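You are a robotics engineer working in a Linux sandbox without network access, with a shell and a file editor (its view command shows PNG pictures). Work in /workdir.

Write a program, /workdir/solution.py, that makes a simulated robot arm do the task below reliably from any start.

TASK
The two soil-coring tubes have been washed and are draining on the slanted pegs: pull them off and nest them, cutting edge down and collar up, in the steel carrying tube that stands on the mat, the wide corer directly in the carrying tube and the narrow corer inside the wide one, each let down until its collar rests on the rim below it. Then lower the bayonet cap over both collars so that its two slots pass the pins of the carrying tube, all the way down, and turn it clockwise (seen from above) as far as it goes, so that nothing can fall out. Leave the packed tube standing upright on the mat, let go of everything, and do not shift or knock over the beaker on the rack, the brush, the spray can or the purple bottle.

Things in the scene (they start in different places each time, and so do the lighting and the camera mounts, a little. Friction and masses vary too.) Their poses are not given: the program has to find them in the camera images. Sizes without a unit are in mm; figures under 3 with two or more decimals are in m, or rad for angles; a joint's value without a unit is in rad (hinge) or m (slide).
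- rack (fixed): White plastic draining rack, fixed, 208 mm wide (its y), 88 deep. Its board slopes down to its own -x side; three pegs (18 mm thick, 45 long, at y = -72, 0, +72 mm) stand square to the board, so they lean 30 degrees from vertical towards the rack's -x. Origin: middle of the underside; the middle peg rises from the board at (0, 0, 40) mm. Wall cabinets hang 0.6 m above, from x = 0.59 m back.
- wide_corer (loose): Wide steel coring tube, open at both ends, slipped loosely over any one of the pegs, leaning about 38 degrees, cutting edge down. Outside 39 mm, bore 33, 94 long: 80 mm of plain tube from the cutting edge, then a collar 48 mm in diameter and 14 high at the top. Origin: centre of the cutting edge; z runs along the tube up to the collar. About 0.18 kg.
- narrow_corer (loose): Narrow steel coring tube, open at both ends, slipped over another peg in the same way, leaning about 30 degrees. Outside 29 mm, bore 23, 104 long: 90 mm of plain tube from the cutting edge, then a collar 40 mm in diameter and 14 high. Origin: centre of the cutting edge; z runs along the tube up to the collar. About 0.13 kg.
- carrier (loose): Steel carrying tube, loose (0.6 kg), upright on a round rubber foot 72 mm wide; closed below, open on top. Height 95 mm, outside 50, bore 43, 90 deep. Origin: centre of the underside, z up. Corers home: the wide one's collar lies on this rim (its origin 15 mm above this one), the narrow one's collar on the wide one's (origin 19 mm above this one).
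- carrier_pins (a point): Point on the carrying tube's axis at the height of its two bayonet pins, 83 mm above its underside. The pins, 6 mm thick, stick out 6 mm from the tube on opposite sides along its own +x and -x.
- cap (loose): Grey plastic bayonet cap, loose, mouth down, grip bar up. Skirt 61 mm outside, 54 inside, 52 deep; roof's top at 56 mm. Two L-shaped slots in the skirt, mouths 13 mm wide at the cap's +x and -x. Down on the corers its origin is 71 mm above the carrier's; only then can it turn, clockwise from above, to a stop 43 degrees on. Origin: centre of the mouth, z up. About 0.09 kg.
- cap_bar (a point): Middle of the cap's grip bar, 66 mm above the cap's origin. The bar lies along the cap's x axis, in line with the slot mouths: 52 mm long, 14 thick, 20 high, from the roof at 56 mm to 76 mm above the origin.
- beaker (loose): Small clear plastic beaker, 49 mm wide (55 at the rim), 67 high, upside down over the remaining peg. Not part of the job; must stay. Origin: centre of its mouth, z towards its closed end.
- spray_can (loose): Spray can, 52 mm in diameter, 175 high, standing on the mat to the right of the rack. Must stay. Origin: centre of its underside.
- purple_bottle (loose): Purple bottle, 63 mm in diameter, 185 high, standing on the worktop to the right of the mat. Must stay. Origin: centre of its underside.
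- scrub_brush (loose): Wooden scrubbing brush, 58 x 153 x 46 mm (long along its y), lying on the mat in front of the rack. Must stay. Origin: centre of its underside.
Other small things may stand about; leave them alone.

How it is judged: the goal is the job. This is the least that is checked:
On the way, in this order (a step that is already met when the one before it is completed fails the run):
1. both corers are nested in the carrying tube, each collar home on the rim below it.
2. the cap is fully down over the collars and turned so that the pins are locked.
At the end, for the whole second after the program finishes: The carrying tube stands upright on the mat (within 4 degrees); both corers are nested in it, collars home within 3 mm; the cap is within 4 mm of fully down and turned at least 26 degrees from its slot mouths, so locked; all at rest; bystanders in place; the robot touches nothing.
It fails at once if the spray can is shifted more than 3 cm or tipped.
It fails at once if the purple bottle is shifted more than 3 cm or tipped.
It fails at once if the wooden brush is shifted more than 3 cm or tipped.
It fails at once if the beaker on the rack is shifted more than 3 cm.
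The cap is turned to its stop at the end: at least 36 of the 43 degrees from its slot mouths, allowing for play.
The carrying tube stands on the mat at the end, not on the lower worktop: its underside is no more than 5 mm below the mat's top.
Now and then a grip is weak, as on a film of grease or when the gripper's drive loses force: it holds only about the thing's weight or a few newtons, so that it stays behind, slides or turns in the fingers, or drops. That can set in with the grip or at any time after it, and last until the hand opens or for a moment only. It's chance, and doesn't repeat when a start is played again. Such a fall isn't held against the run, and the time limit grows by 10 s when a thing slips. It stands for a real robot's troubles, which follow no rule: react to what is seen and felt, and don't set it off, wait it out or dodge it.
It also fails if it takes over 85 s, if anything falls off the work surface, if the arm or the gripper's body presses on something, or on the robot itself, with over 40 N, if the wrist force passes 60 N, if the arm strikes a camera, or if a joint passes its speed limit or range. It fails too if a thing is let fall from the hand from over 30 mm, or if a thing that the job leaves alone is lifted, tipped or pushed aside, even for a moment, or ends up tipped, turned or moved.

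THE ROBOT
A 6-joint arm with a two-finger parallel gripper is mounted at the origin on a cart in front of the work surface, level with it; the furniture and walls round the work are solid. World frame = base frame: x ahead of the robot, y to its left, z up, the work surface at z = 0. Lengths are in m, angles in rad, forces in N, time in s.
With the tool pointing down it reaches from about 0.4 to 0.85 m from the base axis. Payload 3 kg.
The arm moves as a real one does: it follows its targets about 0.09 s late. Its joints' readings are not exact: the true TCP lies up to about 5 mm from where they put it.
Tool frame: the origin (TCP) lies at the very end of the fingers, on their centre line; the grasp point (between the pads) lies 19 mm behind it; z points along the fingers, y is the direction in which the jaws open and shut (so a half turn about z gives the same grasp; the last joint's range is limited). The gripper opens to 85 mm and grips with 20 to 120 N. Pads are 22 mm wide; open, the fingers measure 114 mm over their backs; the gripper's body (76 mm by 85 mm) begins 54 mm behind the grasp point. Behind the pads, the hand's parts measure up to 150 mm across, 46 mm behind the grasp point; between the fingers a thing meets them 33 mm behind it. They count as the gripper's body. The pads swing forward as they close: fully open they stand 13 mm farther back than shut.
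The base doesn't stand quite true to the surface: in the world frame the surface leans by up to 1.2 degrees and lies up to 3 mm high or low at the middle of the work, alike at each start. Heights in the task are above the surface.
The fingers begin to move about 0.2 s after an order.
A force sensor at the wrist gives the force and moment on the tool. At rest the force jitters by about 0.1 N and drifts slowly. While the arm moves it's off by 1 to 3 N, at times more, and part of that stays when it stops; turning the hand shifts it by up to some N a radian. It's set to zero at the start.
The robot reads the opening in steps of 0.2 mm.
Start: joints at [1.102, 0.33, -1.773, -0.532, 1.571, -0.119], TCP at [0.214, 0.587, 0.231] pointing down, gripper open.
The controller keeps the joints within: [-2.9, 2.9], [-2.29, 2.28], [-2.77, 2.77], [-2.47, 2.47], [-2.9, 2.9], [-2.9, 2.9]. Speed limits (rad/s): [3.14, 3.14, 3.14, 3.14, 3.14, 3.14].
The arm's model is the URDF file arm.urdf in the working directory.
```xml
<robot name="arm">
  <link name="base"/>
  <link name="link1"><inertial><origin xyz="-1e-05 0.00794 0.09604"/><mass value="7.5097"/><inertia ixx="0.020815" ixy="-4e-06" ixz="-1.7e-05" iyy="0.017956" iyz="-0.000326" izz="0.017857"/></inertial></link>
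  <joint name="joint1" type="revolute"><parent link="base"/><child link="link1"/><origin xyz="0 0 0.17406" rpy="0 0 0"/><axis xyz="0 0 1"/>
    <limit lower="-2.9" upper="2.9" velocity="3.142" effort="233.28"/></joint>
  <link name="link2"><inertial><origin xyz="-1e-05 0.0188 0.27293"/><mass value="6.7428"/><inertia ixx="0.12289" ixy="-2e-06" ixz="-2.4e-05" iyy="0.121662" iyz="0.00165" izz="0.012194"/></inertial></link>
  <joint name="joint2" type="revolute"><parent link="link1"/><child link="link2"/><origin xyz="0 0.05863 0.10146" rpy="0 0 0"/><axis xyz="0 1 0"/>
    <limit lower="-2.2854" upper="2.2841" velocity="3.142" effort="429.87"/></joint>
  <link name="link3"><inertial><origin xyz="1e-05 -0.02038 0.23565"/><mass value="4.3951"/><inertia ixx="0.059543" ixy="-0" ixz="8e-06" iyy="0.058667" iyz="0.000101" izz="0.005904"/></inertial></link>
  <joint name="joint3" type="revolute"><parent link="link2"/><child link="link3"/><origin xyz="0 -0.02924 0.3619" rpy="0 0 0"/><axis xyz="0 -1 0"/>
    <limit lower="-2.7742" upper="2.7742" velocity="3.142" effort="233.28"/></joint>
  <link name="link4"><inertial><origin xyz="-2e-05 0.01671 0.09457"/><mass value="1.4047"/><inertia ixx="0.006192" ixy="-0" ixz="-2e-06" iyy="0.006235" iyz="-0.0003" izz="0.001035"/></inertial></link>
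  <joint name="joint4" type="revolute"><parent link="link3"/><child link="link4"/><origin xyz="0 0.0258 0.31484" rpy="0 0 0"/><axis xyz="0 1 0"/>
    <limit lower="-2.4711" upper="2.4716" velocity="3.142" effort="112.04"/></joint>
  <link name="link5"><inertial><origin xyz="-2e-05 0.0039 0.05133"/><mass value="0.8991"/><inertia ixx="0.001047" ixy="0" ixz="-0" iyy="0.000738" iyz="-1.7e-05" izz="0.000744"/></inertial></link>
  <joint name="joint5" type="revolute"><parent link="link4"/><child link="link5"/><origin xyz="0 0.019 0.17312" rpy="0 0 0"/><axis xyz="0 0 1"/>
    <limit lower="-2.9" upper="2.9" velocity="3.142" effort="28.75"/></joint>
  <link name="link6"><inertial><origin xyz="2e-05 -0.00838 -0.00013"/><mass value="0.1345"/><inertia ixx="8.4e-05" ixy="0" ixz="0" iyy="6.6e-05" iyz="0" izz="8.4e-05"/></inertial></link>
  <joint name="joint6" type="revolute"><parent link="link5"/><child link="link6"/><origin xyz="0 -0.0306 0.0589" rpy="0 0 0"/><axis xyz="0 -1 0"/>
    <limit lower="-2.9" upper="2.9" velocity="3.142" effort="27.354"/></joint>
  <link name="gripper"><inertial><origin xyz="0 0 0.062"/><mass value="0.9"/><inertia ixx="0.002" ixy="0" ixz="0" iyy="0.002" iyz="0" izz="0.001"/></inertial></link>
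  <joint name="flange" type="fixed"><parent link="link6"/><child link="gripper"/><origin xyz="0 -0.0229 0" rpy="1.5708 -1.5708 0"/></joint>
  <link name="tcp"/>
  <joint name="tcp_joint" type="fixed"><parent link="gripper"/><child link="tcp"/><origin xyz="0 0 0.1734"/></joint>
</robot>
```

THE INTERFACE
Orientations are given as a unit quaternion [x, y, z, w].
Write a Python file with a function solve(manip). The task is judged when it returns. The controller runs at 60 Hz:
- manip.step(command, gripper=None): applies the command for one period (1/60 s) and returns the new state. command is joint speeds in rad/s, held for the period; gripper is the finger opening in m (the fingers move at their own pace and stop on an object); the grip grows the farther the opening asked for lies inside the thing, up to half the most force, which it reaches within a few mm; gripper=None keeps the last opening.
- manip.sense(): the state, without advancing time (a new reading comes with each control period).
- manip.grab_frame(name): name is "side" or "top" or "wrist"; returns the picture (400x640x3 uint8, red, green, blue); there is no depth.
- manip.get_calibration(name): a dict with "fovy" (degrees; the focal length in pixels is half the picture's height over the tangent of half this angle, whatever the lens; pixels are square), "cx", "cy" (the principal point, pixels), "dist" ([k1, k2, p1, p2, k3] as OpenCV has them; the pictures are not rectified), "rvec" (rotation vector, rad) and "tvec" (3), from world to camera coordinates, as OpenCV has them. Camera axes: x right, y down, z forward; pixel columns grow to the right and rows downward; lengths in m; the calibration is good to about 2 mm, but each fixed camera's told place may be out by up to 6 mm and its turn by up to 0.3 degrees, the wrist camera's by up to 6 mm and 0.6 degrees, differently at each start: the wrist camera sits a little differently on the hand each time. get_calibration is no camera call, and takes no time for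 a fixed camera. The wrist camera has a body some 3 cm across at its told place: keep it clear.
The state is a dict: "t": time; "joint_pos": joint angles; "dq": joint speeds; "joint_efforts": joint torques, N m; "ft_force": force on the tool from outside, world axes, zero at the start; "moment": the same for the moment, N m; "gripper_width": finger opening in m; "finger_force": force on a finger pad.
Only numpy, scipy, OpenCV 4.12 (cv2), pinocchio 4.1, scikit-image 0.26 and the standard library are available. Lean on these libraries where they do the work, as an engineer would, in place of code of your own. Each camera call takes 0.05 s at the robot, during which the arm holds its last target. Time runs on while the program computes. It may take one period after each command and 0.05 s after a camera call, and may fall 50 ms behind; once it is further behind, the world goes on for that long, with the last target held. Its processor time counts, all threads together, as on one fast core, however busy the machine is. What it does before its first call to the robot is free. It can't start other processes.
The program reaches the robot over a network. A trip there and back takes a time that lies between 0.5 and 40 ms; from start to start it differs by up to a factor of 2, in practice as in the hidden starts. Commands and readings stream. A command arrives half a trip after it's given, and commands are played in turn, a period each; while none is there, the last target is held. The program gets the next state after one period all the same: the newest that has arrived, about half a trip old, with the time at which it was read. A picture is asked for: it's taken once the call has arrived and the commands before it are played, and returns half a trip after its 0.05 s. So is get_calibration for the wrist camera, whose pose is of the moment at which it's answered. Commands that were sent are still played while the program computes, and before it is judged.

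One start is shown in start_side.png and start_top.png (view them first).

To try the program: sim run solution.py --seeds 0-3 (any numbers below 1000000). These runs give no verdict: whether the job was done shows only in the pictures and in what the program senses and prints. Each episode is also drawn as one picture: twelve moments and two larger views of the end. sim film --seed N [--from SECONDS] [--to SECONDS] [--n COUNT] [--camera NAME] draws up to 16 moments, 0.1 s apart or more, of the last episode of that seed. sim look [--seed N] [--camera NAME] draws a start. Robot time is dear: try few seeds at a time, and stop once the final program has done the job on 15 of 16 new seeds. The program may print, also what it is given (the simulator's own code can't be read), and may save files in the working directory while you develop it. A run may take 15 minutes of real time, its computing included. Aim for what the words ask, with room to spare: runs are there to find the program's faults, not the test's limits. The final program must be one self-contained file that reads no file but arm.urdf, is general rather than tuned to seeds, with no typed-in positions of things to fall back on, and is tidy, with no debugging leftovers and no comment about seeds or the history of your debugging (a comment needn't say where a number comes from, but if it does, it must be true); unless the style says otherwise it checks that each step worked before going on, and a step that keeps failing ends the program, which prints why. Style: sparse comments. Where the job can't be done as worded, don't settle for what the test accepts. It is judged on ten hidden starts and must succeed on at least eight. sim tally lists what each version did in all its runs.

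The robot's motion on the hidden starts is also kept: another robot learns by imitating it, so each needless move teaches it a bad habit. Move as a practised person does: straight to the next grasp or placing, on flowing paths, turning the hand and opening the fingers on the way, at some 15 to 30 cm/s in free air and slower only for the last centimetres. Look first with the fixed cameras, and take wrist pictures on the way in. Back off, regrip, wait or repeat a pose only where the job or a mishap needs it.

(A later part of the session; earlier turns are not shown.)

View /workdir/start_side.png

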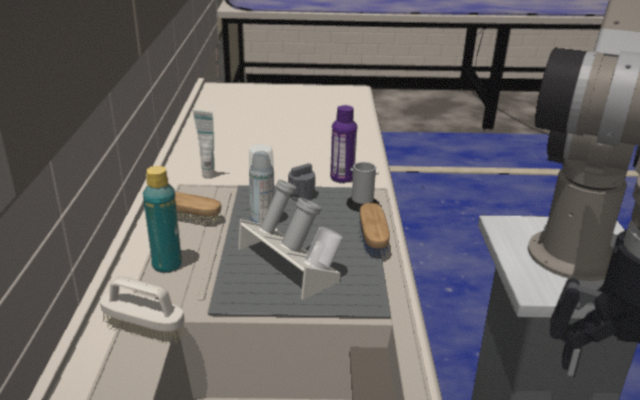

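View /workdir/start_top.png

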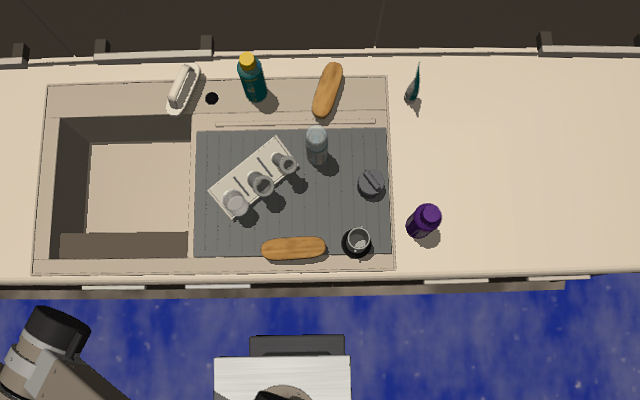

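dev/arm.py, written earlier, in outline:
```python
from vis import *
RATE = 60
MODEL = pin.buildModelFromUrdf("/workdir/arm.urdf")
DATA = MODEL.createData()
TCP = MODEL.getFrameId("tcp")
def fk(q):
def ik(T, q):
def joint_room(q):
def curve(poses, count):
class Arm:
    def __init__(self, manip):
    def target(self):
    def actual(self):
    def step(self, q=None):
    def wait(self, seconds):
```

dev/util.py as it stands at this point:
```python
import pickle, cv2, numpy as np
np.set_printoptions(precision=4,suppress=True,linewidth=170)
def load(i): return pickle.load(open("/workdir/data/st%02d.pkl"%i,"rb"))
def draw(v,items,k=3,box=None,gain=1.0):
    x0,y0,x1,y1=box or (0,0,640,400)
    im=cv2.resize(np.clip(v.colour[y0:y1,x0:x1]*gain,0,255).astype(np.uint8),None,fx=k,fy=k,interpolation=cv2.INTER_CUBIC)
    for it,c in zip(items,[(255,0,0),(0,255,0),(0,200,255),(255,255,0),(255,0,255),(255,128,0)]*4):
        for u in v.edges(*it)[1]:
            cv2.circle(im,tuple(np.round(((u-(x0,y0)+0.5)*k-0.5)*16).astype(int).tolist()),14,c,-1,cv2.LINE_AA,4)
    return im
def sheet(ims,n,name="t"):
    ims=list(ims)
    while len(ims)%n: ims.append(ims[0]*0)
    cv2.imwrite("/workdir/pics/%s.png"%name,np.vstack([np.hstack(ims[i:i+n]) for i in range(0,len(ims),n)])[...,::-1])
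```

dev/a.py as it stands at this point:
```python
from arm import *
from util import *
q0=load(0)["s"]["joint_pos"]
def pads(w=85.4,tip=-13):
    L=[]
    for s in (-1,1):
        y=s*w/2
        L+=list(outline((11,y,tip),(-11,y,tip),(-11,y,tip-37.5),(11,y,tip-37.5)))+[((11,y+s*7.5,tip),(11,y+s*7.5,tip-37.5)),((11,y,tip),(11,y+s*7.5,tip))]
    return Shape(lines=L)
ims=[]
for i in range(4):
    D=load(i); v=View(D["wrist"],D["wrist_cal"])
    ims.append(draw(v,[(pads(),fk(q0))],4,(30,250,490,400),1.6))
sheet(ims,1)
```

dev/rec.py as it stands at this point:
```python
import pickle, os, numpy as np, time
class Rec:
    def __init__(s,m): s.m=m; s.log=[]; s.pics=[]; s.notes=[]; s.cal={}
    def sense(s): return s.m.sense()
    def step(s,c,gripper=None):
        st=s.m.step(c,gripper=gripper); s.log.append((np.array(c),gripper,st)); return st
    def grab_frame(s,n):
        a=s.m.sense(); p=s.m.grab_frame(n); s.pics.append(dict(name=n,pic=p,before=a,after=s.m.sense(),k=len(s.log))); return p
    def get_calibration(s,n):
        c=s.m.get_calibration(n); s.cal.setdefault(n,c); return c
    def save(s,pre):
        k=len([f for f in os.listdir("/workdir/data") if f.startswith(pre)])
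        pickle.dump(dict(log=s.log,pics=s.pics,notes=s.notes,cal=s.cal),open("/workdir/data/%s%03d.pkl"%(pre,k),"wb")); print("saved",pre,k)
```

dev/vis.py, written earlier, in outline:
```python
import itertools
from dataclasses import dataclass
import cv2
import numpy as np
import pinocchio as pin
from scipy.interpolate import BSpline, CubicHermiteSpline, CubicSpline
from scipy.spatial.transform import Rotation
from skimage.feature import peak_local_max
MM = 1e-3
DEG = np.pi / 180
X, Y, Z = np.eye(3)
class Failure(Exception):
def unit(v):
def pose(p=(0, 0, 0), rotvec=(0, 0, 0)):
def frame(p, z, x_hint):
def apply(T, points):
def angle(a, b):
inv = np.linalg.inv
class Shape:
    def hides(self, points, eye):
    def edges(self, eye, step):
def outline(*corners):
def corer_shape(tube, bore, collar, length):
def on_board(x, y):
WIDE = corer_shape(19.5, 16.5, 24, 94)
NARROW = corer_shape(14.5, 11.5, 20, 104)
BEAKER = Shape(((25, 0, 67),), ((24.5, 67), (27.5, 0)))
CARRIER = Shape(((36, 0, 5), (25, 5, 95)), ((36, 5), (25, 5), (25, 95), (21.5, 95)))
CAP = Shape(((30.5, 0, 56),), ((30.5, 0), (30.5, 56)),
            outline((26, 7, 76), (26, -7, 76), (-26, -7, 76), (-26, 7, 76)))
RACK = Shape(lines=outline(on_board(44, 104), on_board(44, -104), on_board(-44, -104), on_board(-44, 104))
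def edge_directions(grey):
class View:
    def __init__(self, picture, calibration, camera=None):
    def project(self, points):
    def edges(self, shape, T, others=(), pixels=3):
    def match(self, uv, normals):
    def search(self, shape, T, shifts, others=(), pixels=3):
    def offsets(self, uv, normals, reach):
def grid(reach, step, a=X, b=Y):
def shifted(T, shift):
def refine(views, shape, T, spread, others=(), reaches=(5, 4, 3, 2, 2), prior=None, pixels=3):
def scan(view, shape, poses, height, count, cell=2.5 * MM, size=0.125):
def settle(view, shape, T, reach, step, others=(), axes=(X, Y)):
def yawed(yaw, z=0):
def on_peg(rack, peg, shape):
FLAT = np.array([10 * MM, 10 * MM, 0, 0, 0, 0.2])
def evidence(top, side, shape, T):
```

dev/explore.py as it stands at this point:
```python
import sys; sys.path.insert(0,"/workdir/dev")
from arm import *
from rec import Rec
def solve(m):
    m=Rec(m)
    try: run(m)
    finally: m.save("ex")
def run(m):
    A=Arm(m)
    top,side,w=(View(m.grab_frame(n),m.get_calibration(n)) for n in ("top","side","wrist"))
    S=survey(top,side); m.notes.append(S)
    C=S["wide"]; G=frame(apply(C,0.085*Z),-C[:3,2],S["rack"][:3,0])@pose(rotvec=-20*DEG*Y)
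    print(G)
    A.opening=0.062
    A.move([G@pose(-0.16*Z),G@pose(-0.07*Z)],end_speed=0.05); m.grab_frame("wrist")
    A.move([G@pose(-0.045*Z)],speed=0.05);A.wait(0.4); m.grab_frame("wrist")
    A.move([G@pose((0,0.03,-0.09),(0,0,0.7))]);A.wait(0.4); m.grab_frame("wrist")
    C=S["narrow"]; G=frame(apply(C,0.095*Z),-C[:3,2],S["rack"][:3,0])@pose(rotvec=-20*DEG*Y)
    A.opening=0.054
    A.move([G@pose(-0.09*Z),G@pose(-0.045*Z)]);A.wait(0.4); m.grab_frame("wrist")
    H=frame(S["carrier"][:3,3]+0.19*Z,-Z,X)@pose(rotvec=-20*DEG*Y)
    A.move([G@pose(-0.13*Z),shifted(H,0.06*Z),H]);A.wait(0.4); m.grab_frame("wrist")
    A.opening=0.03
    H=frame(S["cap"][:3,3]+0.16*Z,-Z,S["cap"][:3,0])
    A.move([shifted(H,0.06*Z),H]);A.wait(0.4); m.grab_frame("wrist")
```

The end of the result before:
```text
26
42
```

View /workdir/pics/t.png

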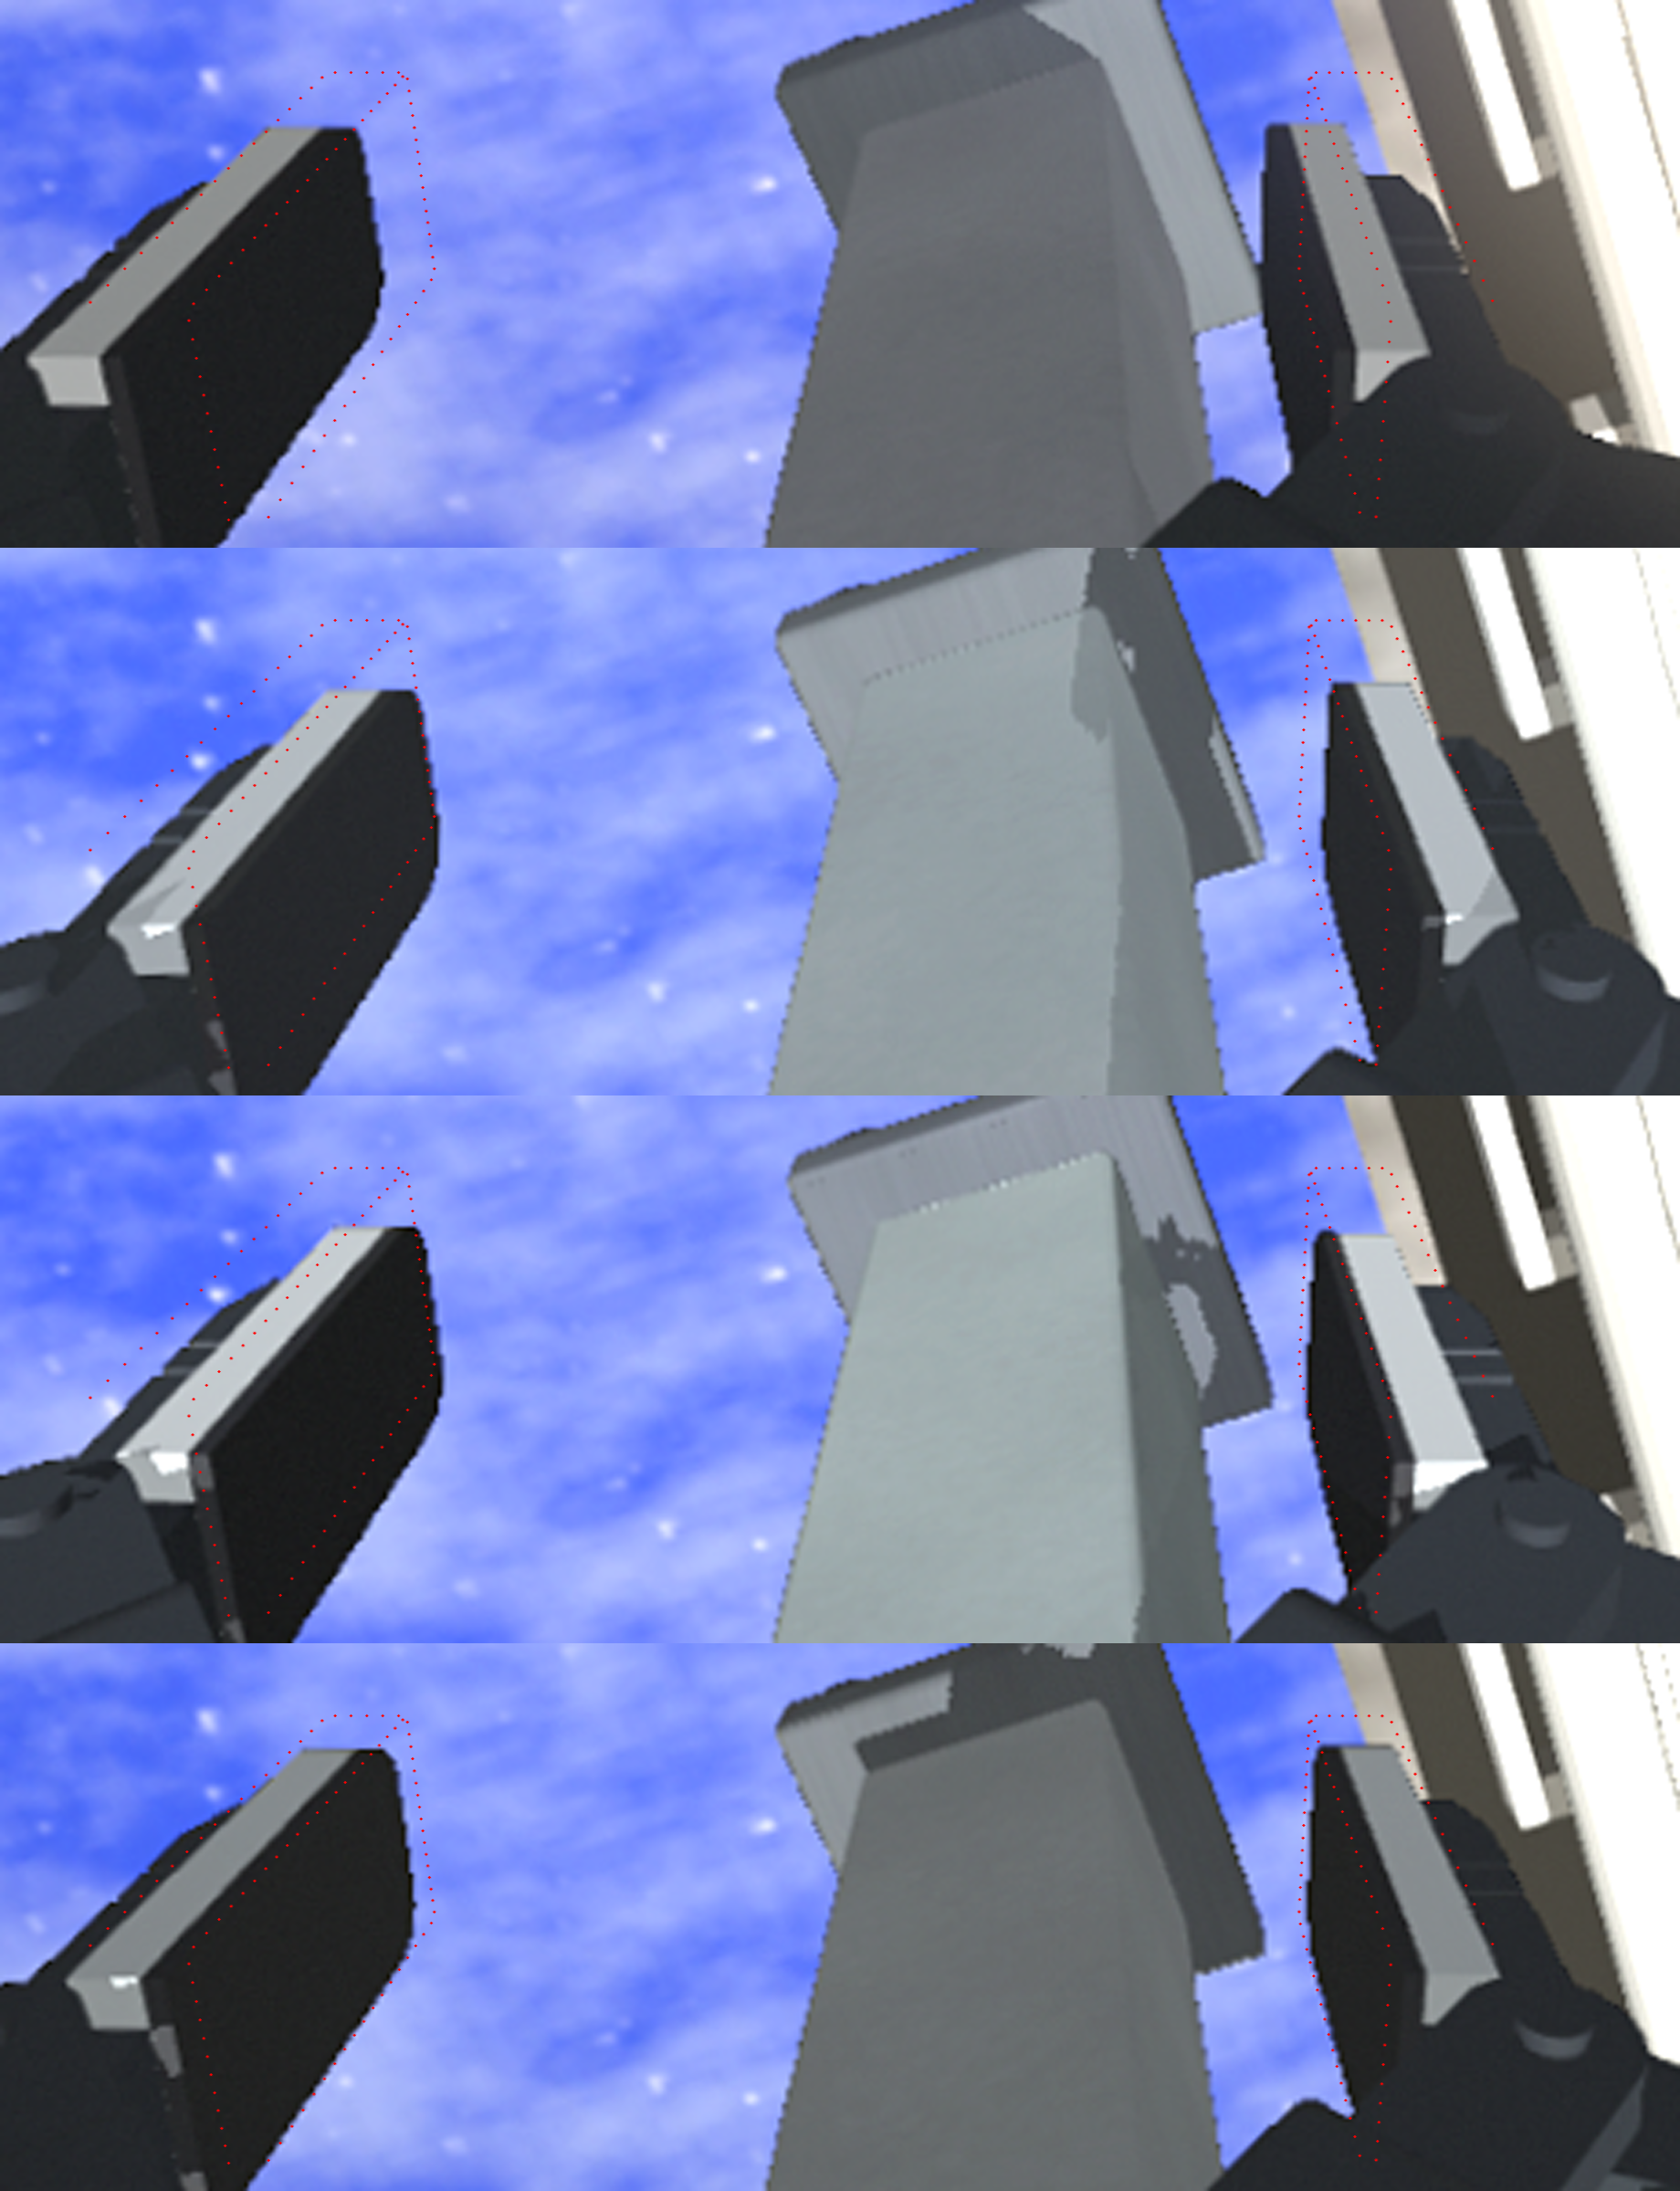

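```bash
cd /workdir/dev; cat > a.py <<'E'
from arm import *
from util import *
q0=load(0)["s"]["joint_pos"]
def pads(w=85.4,tip=-13,r=1.2,th=7.5,L=37.5,hw=11):
    E=[]
    for s in (-1,1):
        y=s*w/2
        E+=[((hw,y+s*r,tip-1),(hw,y+s*r,tip-L+1)),((hw,y+s*th,tip-1),(hw,y+s*th,tip-L+3)),((hw,y+s*1,tip),(hw,y+s*7,tip)),
            ((8,y,tip),(-8,y,tip)),((-hw,y,tip-3),(-hw,y,tip-20))]
    return Shape(lines=E)
ims=[];R=[];res=[]
for i in range(40):
    D=load(i); v=View(D["wrist"],D["wrist_cal"]); T0=fk(q0); P=pads()
    best=max((settle(v,P,shifted(T0,d*v.camera[:3,2]),12*MM,0.5*MM,axes=v.camera[:3,:2].T) for d in np.arange(-8,9,2)*MM),key=lambda o:o[1])
    T,sc=refine([v],P,best[0],np.r_[[5*MM]*3,[0.3*DEG]*3],reaches=(3,2,2,2),prior=T0,pixels=1.5)
    x=pin.log6(inv(T0)@T).vector*np.r_[[1e3]*3,[1/DEG]*3]; R.append(x); print(i,x,round(best[1],2),round(sc,2))
    rr=[]
    for l in P.lines:
        b,uv,n=v.edges(Shape(lines=[l]),T,pixels=1.5); rr.append(np.median(v.offsets(uv,n,2)[0]) if len(b) else np.nan)
    res.append(rr)
    ims.append(draw(v,[(P,T)],4,(30,250,490,400),1.6))
print(np.mean(R,0),np.std(R,0)); print(np.nanmedian(res,0),np.nanstd(res,0))
sheet(ims[:2],1)
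E
python a.py
cd ..; cat > dev/explore.py <<'E'
import sys; sys.path.insert(0,"/workdir/dev")
from arm import *
from rec import Rec
def solve(m):
    m=Rec(m)
    try: run(m)
    finally: m.save("ex")
def run(m):
    A=Arm(m)
    top,side,w=(View(m.grab_frame(n),m.get_calibration(n)) for n in ("top","side","wrist"))
    S=survey(top,side); m.notes.append(S)
    c=S["carrier"][:3,3]
    A.move([frame([0.5,0.1,0.3],-Z,X),frame(c+0.25*Z,-Z,X)])
    for yaw,b,h in ((0,0,.22),(-90,0,.22),(-90,20,.21),(0,25,.21),(90,20,.21),(90,-15,.22),(135,0,.22),(90,0,.3)):
        H=frame(c+h*Z,-Z,np.array([np.cos(yaw*DEG),np.sin(yaw*DEG),0]))@pose(rotvec=-b*DEG*Y)
        A.move([H]);A.wait(0.5); m.grab_frame("wrist")
E
sim run dev/explore.py --seeds 4-5 | grep -E "seed|saved|Fail"
```

View /workdir/pics/t.png

```text
0 [-2.0803 -4.1546 -1.782   0.2666 -0.1271 -0.1856] 0.63 0.64
1 [-2.9059  1.7726 -2.9897  0.4103 -0.0801 -0.1192] 0.73 0.69
2 [-3.9945  0.7844 -0.114  -0.1451 -0.0781  0.0731] 0.73 0.65
3 [-0.9389  0.0198 -3.516  -0.1234 -0.1029  0.218 ] 0.69 0.53
4 [ 4.5513  1.3372  1.9997  0.0922 -0.0526  0.01  ] 0.66 0.66
5 [ 0.3202 -0.2187  3.8138 -0.3315 -0.0844  0.0012] 0.69 0.54
6 [-0.8628  2.3114 -6.5796  0.0356 -0.1089  0.2308] 0.67 0.55
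7 [-1.4219 -1.8954 -2.1433 -0.2626 -0.0046  0.4355] 0.66 0.44
8 [ 0.214   2.3189 -2.3571  0.0685 -0.0427  0.0715] 0.64 0.69
9 [-1.0509 -2.6482 -5.3129  0.2294 -0.2141 -0.3452] 0.64 0.54
10 [-5.0021 -4.0349  1.8664 -0.1036  0.0261  0.0933] 0.71 0.51
11 [-5.3925  1.7232  1.1954  0.1006 -0.0802  0.0393] 0.72 0.59
12 [ 2.4681 -0.5932 -4.6137  0.3033 -0.0868 -0.078 ] 0.66 0.66
13 [ 0.2021  2.9366 -3.3739 -0.0988 -0.0237  0.0362] 0.64 0.65
14 [ 1.5028 -5.5318 -4.583   0.323  -0.1849 -0.1165] 0.65 0.63
15 [-4.3991  0.3617 -3.9118 -0.2534 -0.0095  0.2512] 0.68 0.44
16 [ 4.9981  0.01    0.3258  0.2153  0.0192 -0.0698] 0.67 0.49
17 [-2.2205  1.0286 -2.6936  0.0265 -0.0774 -0.0183] 0.64 0.63
18 [-4.2826 -2.3922 -1.5255  0.202  -0.0484 -0.0641] 0.65 0.53
19 [ 2.1118  0.1033 -2.0274 -0.0947 -0.1174 -0.0757] 0.66 0.65
20 [-4.418   0.9007  2.8302 -0.3308  0.0084  0.0491] 0.71 0.53
21 [ 2.7518 -2.7284  1.8146  0.065  -0.0077 -0.0499] 0.68 0.66
22 [ 1.307  -0.8374 -3.5108  0.1887 -0.0159  0.0496] 0.66 0.63
23 [-0.6143  0.0865 -3.3396 -0.2852 -0.0456  0.4281] 0.69 0.44
24 [ 4.638  -4.6535  1.1865  0.3705 -0.0565 -0.1096] 0.68 0.71
25 [ 4.0875 -1.0824 -4.3448 -0.1016 -0.0805  0.0571] 0.67 0.63
26 [ 0.3934  3.5043  1.4844 -0.144  -0.0526 -0.0312] 0.67 0.68
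27 [-2.5509 -1.0534 -4.0614 -0.0437 -0.1114 -0.0949] 0.62 0.61
28 [-2.7523  0.8289 -5.0514 -0.0054 -0.0693 -0.0181] 0.67 0.59
29 [ 0.7039  2.1269  1.9423  0.2137  0.0271 -0.0715] 0.69 0.68
30 [-3.3472 -4.0658 -1.4562 -0.3127 -0.0146  0.0376] 0.68 0.51
31 [-2.092   0.6966  1.0371  0.1071 -0.0389 -0.147 ] 0.68 0.66
32 [-2.116   1.3228 -2.1151  0.2376 -0.0013 -0.1022] 0.65 0.64
33 [ 1.5596  2.5186 -0.88    0.3101 -0.0485 -0.2095] 0.68 0.45
34 [-1.4891 -1.6023  3.1293  0.0038 -0.0294 -0.0261] 0.71 0.71
35 [ 3.5266  4.2635 -1.1109 -0.3214 -0.0987  0.1196] 0.67 0.62
36 [-3.8909 -1.3256 -2.6753  0.2014 -0.0831  0.0158] 0.64 0.64
37 [-1.7822  0.5583 -5.6442  0.3537 -0.0423  0.0699] 0.76 0.61
38 [-0.8823 -3.1963 -0.7752  0.138   0.0718  0.0718] 0.68 0.67
39 [-5.004  -0.0447  1.2533 -0.0357  0.0171  0.2373] 0.69 0.5
[-0.7539 -0.2636 -1.4652  0.0367 -0.0538  0.0166] [2.8704 2.3221 2.6936 0.2153 0.0563 0.1539]
[ 0.0285 -0.6892 -0.3635  0.0017 -0.1671 -0.1198 -0.1926 -0.0979  0.0813  0.3563] [0.6963 0.9938 1.063  0.0556 0.8292 0.8005 0.511  0.9912 0.2204 1.0145]
seed 4: ran (16.92 s, 0.37 s of it while the program computed)
    saved ex 3
seed 5: stopped at 12.87 s: the program stopped with an error, or used up its computing time (12.87 s, 0.37 s of it while the program computed)
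        raise Failure("the way lies outside the arm's range")
    vis.Failure: the way lies outside the arm's range
    saved ex 2
seed 4 drawn, picture: /workdir/pics/film_44_4.png
seed 5 drawn, picture: /workdir/pics/film_44_5.png
```

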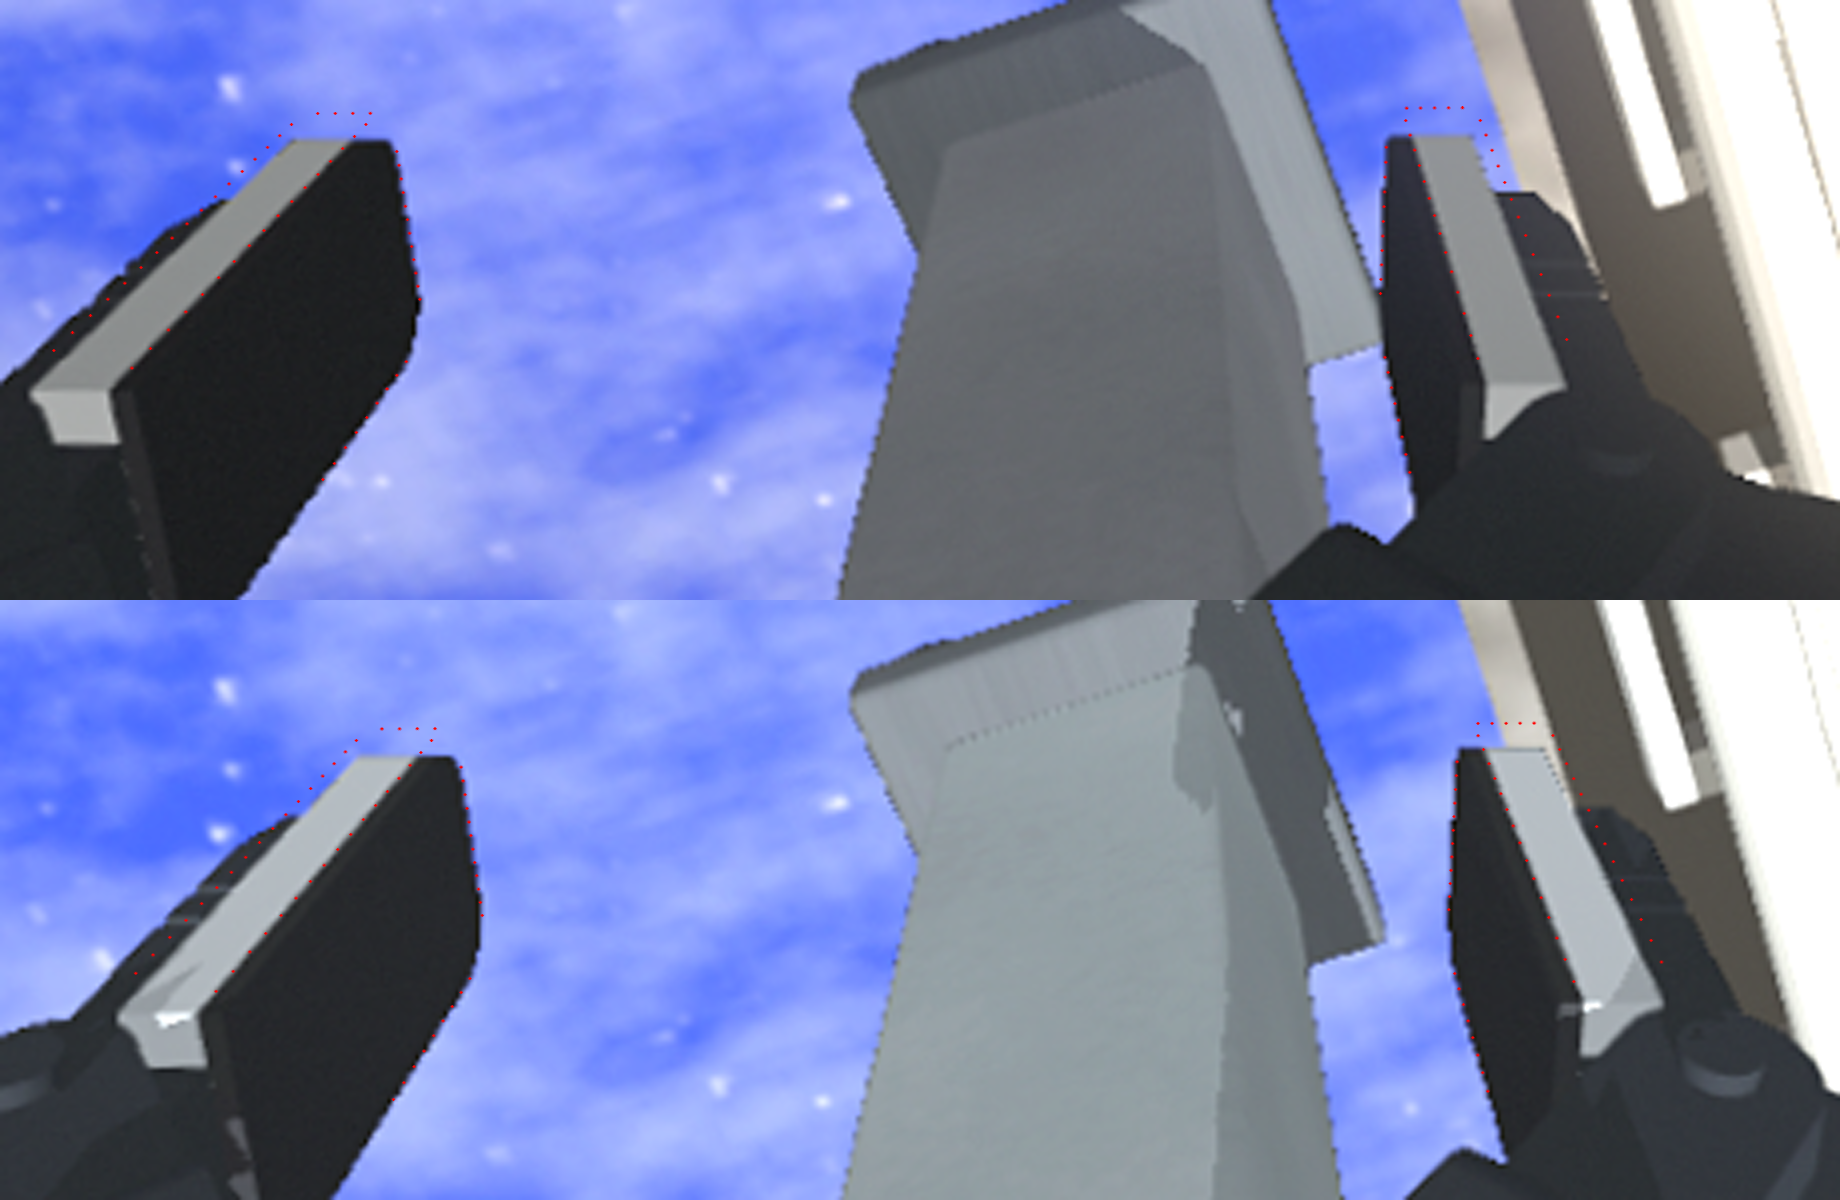

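```bash
cd /workdir/dev; cat > a.py <<'E'
from arm import *
from util import *
import vis
q0=load(0)["s"]["joint_pos"]
D=pickle.load(open("../data/ex003.pkl","rb")); S=D["notes"][0]
M=inv(fk(q0))@inv(pose(D["cal"]["wrist"]["tvec"],D["cal"]["wrist"]["rvec"]))
ims=[]
for p in D["pics"][3:]:
    v=View(p["pic"],D["cal"]["wrist"],fk(p["after"]["joint_pos"])@M)
    T,s=settle(v,CARRIER,S["carrier"],20*MM,1*MM)
    T,sc=refine([v],CARRIER,T,np.r_[[10*MM]*3,[2*DEG]*2,0]); print(T[:3,3],T[:3,2],s,sc)
    u=v.project(apply(T,0.06*Z)).astype(int); u=np.clip(u,80,[560,320])
    ims.append(draw(v,[(CARRIER,T)],3,(u[0]-80,u[1]-80,u[0]+80,u[1]+80),1.6))
sheet(ims,4)
E
python a.py
```

View /workdir/pics/t.png

```text
[ 0.5358 -0.1877  0.0014] [ 0.0113 -0.0012  0.9999] 0.7856862177037677 0.7951219512195122
[ 0.5364 -0.1885  0.0029] [0.0163 0.0038 0.9999] 0.7742999148850428 0.7941176470588235
[ 0.5361 -0.187   0.0023] [0.0185 0.0078 0.9998] 0.6849295975346085 0.7049180327868853
[ 0.5348 -0.188   0.0032] [ 0.0039 -0.002   1.    ] 0.6968897849345692 0.6984126984126984
[ 0.5359 -0.1894  0.0033] [ 0.0138 -0.0083  0.9999] 0.7146313137258621 0.7272727272727273
[ 0.5351 -0.187   0.0009] [ 0.0189 -0.0015  0.9998] 0.8120604103357836 0.8043478260869565
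[ 0.5354 -0.1884  0.0031] [ 0.0202 -0.0035  0.9998] 0.8046058761277891 0.7761904761904762
[ 0.5346 -0.1885  0.0028] [ 0.0185 -0.0055  0.9998] 0.743957223270099 0.8047337278106509
```

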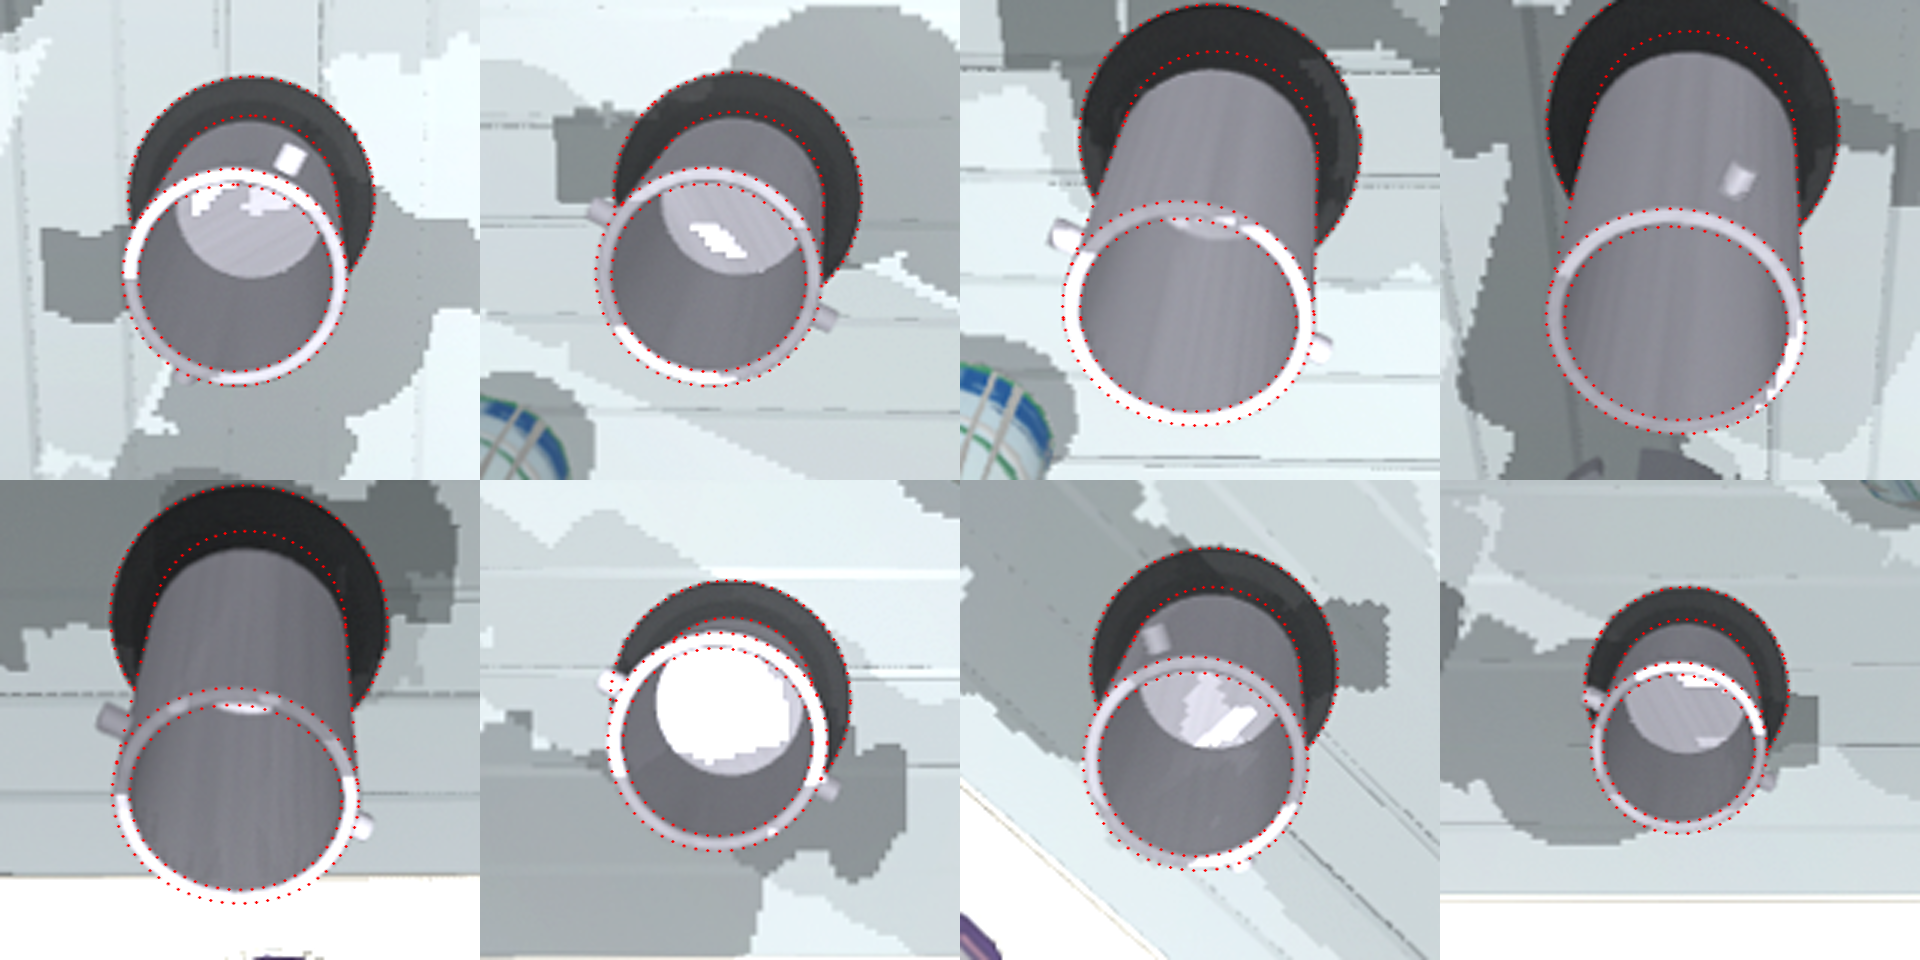

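```bash
cd /workdir/dev; cat > a.py <<'E'
from arm import *
from util import *
from scipy.optimize import least_squares
q0=load(0)["s"]["joint_pos"]
def car(p): return Shape(((p[0],0,p[1]),(25,p[2],95)),((p[0],p[1]),(25,p[2]),(p[3],95),(p[4],95)))
def pads(p):
    r,th,ts,ti,hw=p; w=85.4; tip=-13;E=[]
    for s in (-1,1):
        y=s*w/2
        E+=[((11,y+s*r,tip-5),(11,y+s*r,tip-36)),((11,y+s*th,tip-5),(11,y+s*th,tip-34)),((11,y+s*1,tip+ts),(11,y+s*6,tip+ts)),
            ((7,y,tip+ti),(-7,y,tip+ti)),((-hw,y,tip-5),(-hw,y,tip-20))]
    return Shape(lines=E)
def fitpads(v,P):
    T0=fk(q0)
    best=max((settle(v,P,shifted(T0,d*v.camera[:3,2]),12*MM,0.5*MM,axes=v.camera[:3,:2].T) for d in np.arange(-8,9,2)*MM),key=lambda o:o[1])
    T,sc=refine([v],P,best[0],np.r_[[5*MM]*3,[0.2*DEG]*3],reaches=(3,2,2,2),prior=T0,pixels=1.5)
    return T,sc
U=np.r_[[1e3]*3,[1/DEG]*3]
p=np.array([1.2,6.7,-4,0,11.])
V=[View(D["wrist"],D["wrist_cal"]) for D in map(load,range(40))]
for it in range(5):
    P=pads(p);R=[];res=[];S=[]
    for v in V:
        T,sc=fitpads(v,P); R.append(pin.log6(inv(fk(q0))@T).vector*U); S.append(sc)
        rr=[]
        for k,l in enumerate(P.lines):
            b,uv,n=v.edges(Shape(lines=[l]),T,pixels=1.5)
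            pp=p.copy(); pp[k%5]+=0.1; l2=np.array(pads(pp).lines[k])-np.array(l)
            sl=((v.project(apply(T,b+l2[0]*MM))-uv)*n).sum(1)/0.1
            rr.append(np.median(v.offsets(uv,n,2)[0]/sl))
        res.append(rr)
    m=np.median(res,0); print(p,np.mean(R,0),np.std(R,0),np.min(S),np.mean(S),m)
    d=(m[:5]+m[5:])/2; d[[3,4]]=0; p=p+d*1.3
for f in (2,3):
  D=pickle.load(open("../data/ex%03d.pkl"%f,"rb")); S=D["notes"][0]
  M=inv(fk(q0))@inv(pose(D["cal"]["wrist"]["tvec"],D["cal"]["wrist"]["rvec"]))
  T,_=fitpads(View(D["pics"][2]["pic"],D["cal"]["wrist"]),P); print("pads",pin.log6(inv(fk(q0))@T).vector*U)
  cp=np.array([36,4,11,25,21.5]); obs=[]
  for pc in D["pics"][3:]:
    H=fk(pc["after"]["joint_pos"]); v=View(pc["pic"],D["cal"]["wrist"],H@M); C=car(cp)
    T,s=settle(v,C,S["carrier"],20*MM,1*MM); T,sc=refine([v],C,T,np.r_[[10*MM]*3,[2*DEG]*2,0])
    b,uv,n=v.edges(C,T,pixels=2); o,w=v.offsets(uv,n,2)
    cls=np.full(len(b),-1)
    for k,(r,z) in enumerate(C.circles): cls[(abs(np.hypot(*b[:,:2].T)-r*MM)<1e-6)&(abs(b[:,2]-z*MM)<1e-6)]=k
    obs.append((v,H,apply(pose(rotvec=0*Z),b),uv+n*o[:,None],n,w,cls))
  def fun(x):
    C=car(cp+x[12:]);out=[]
    for v,H,b,uv,n,w,cls in obs:
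        b=b.copy()
        for k,(r,z) in enumerate(C.circles): b[cls==k]=np.c_[unit(b[cls==k,:2])*r,np.full((cls==k).sum(),z)]*MM
        v.camera=H@inv(pin.exp6(x[:6]/U).homogeneous)@M
        out.append(((v.project(apply(T@pin.exp6(x[6:12]/U).homogeneous,b))-uv)*n).sum(1)*w)
    return np.r_[np.concatenate(out),x[11]*10,x[:3]/10,x[3:6]]
  r=least_squares(fun,np.zeros(17),loss="cauchy",f_scale=0.3); print("bundle",r.x[:6],cp+r.x[12:],(T@pin.exp6(r.x[6:12]/U).homogeneous)[:3,2:].T,np.median(abs(r.fun)))
E
python a.py
```

```text
[ 1.2  6.7 -4.   0.  11. ] [-0.5871 -0.2711 -1.3216 -0.0044  0.0021 -0.0182] [2.7192 2.2883 2.5603 0.0979 0.0191 0.1559] 0.71875 0.8013644593085498 [ 0.1916 -0.237   0.0194  0.0168  0.0103  0.3601 -0.1144  0.0151  0.0518  0.0041]
[ 1.5586  6.4716 -3.9776  0.     11.    ] [-0.6569 -0.2711 -1.2848  0.0176 -0.0046 -0.0058] [2.7124 2.2739 2.591  0.1425 0.0336 0.1483] 0.9601990049751243 0.9852246864656719 [-0.0819  0.0676  0.0451 -0.0121 -0.0507 -0.0492  0.0728  0.0525 -0.0538 -0.076 ]
[ 1.4734  6.5629 -3.9141  0.     11.    ] [-0.655  -0.2674 -1.3011  0.0202 -0.0028 -0.0002] [2.7122 2.2698 2.5832 0.156  0.0488 0.1484] 0.958974358974359 0.9855825391646075 [-0.0018 -0.0229  0.024  -0.0045 -0.049   0.016  -0.0193  0.05    0.0418 -0.0386]
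[ 1.4826  6.5355 -3.866   0.     11.    ] [-0.6509 -0.2647 -1.3183  0.0183 -0.0085 -0.0014] [2.7106 2.2673 2.5788 0.1592 0.0507 0.1531] 0.9479166666666666 0.9849360302157729 [-0.0123 -0.0019  0.0093  0.0127 -0.0502  0.003  -0.0055  0.0526  0.141  -0.022 ]
[ 1.4766  6.5307 -3.8258  0.     11.    ] [-0.6479 -0.26   -1.3403  0.0159 -0.0114  0.0013] [2.7094 2.2672 2.5845 0.1599 0.0512 0.1534] 0.9583333333333334 0.9855676115713393 [-0.0115 -0.001  -0.0126  0.008  -0.0469  0.0067 -0.0025  0.0444  0.2218 -0.025 ]
pads [ 4.169   1.339   1.8768 -0.0619 -0.0251  0.1451]
bundle [ 4.8499  1.446   3.399  -0.0248 -0.255   0.7292] [36.133   1.8015 15.3793 24.5282 21.7587] [[ 0.0161 -0.0016  0.9999]
 [ 0.4175 -0.209   0.0104]] 0.17334476672829208
pads [ 0.9126 -0.0336  3.7301  0.1356 -0.0186 -0.2208]
bundle [ 1.0348  0.0663  5.6068  0.2078 -0.3552  0.1568] [36.2114  1.7173 15.3074 24.6276 21.8598] [[ 0.0159 -0.0007  0.9999]
 [ 0.5359 -0.1883  0.0088]] 0.18714087611159702
```

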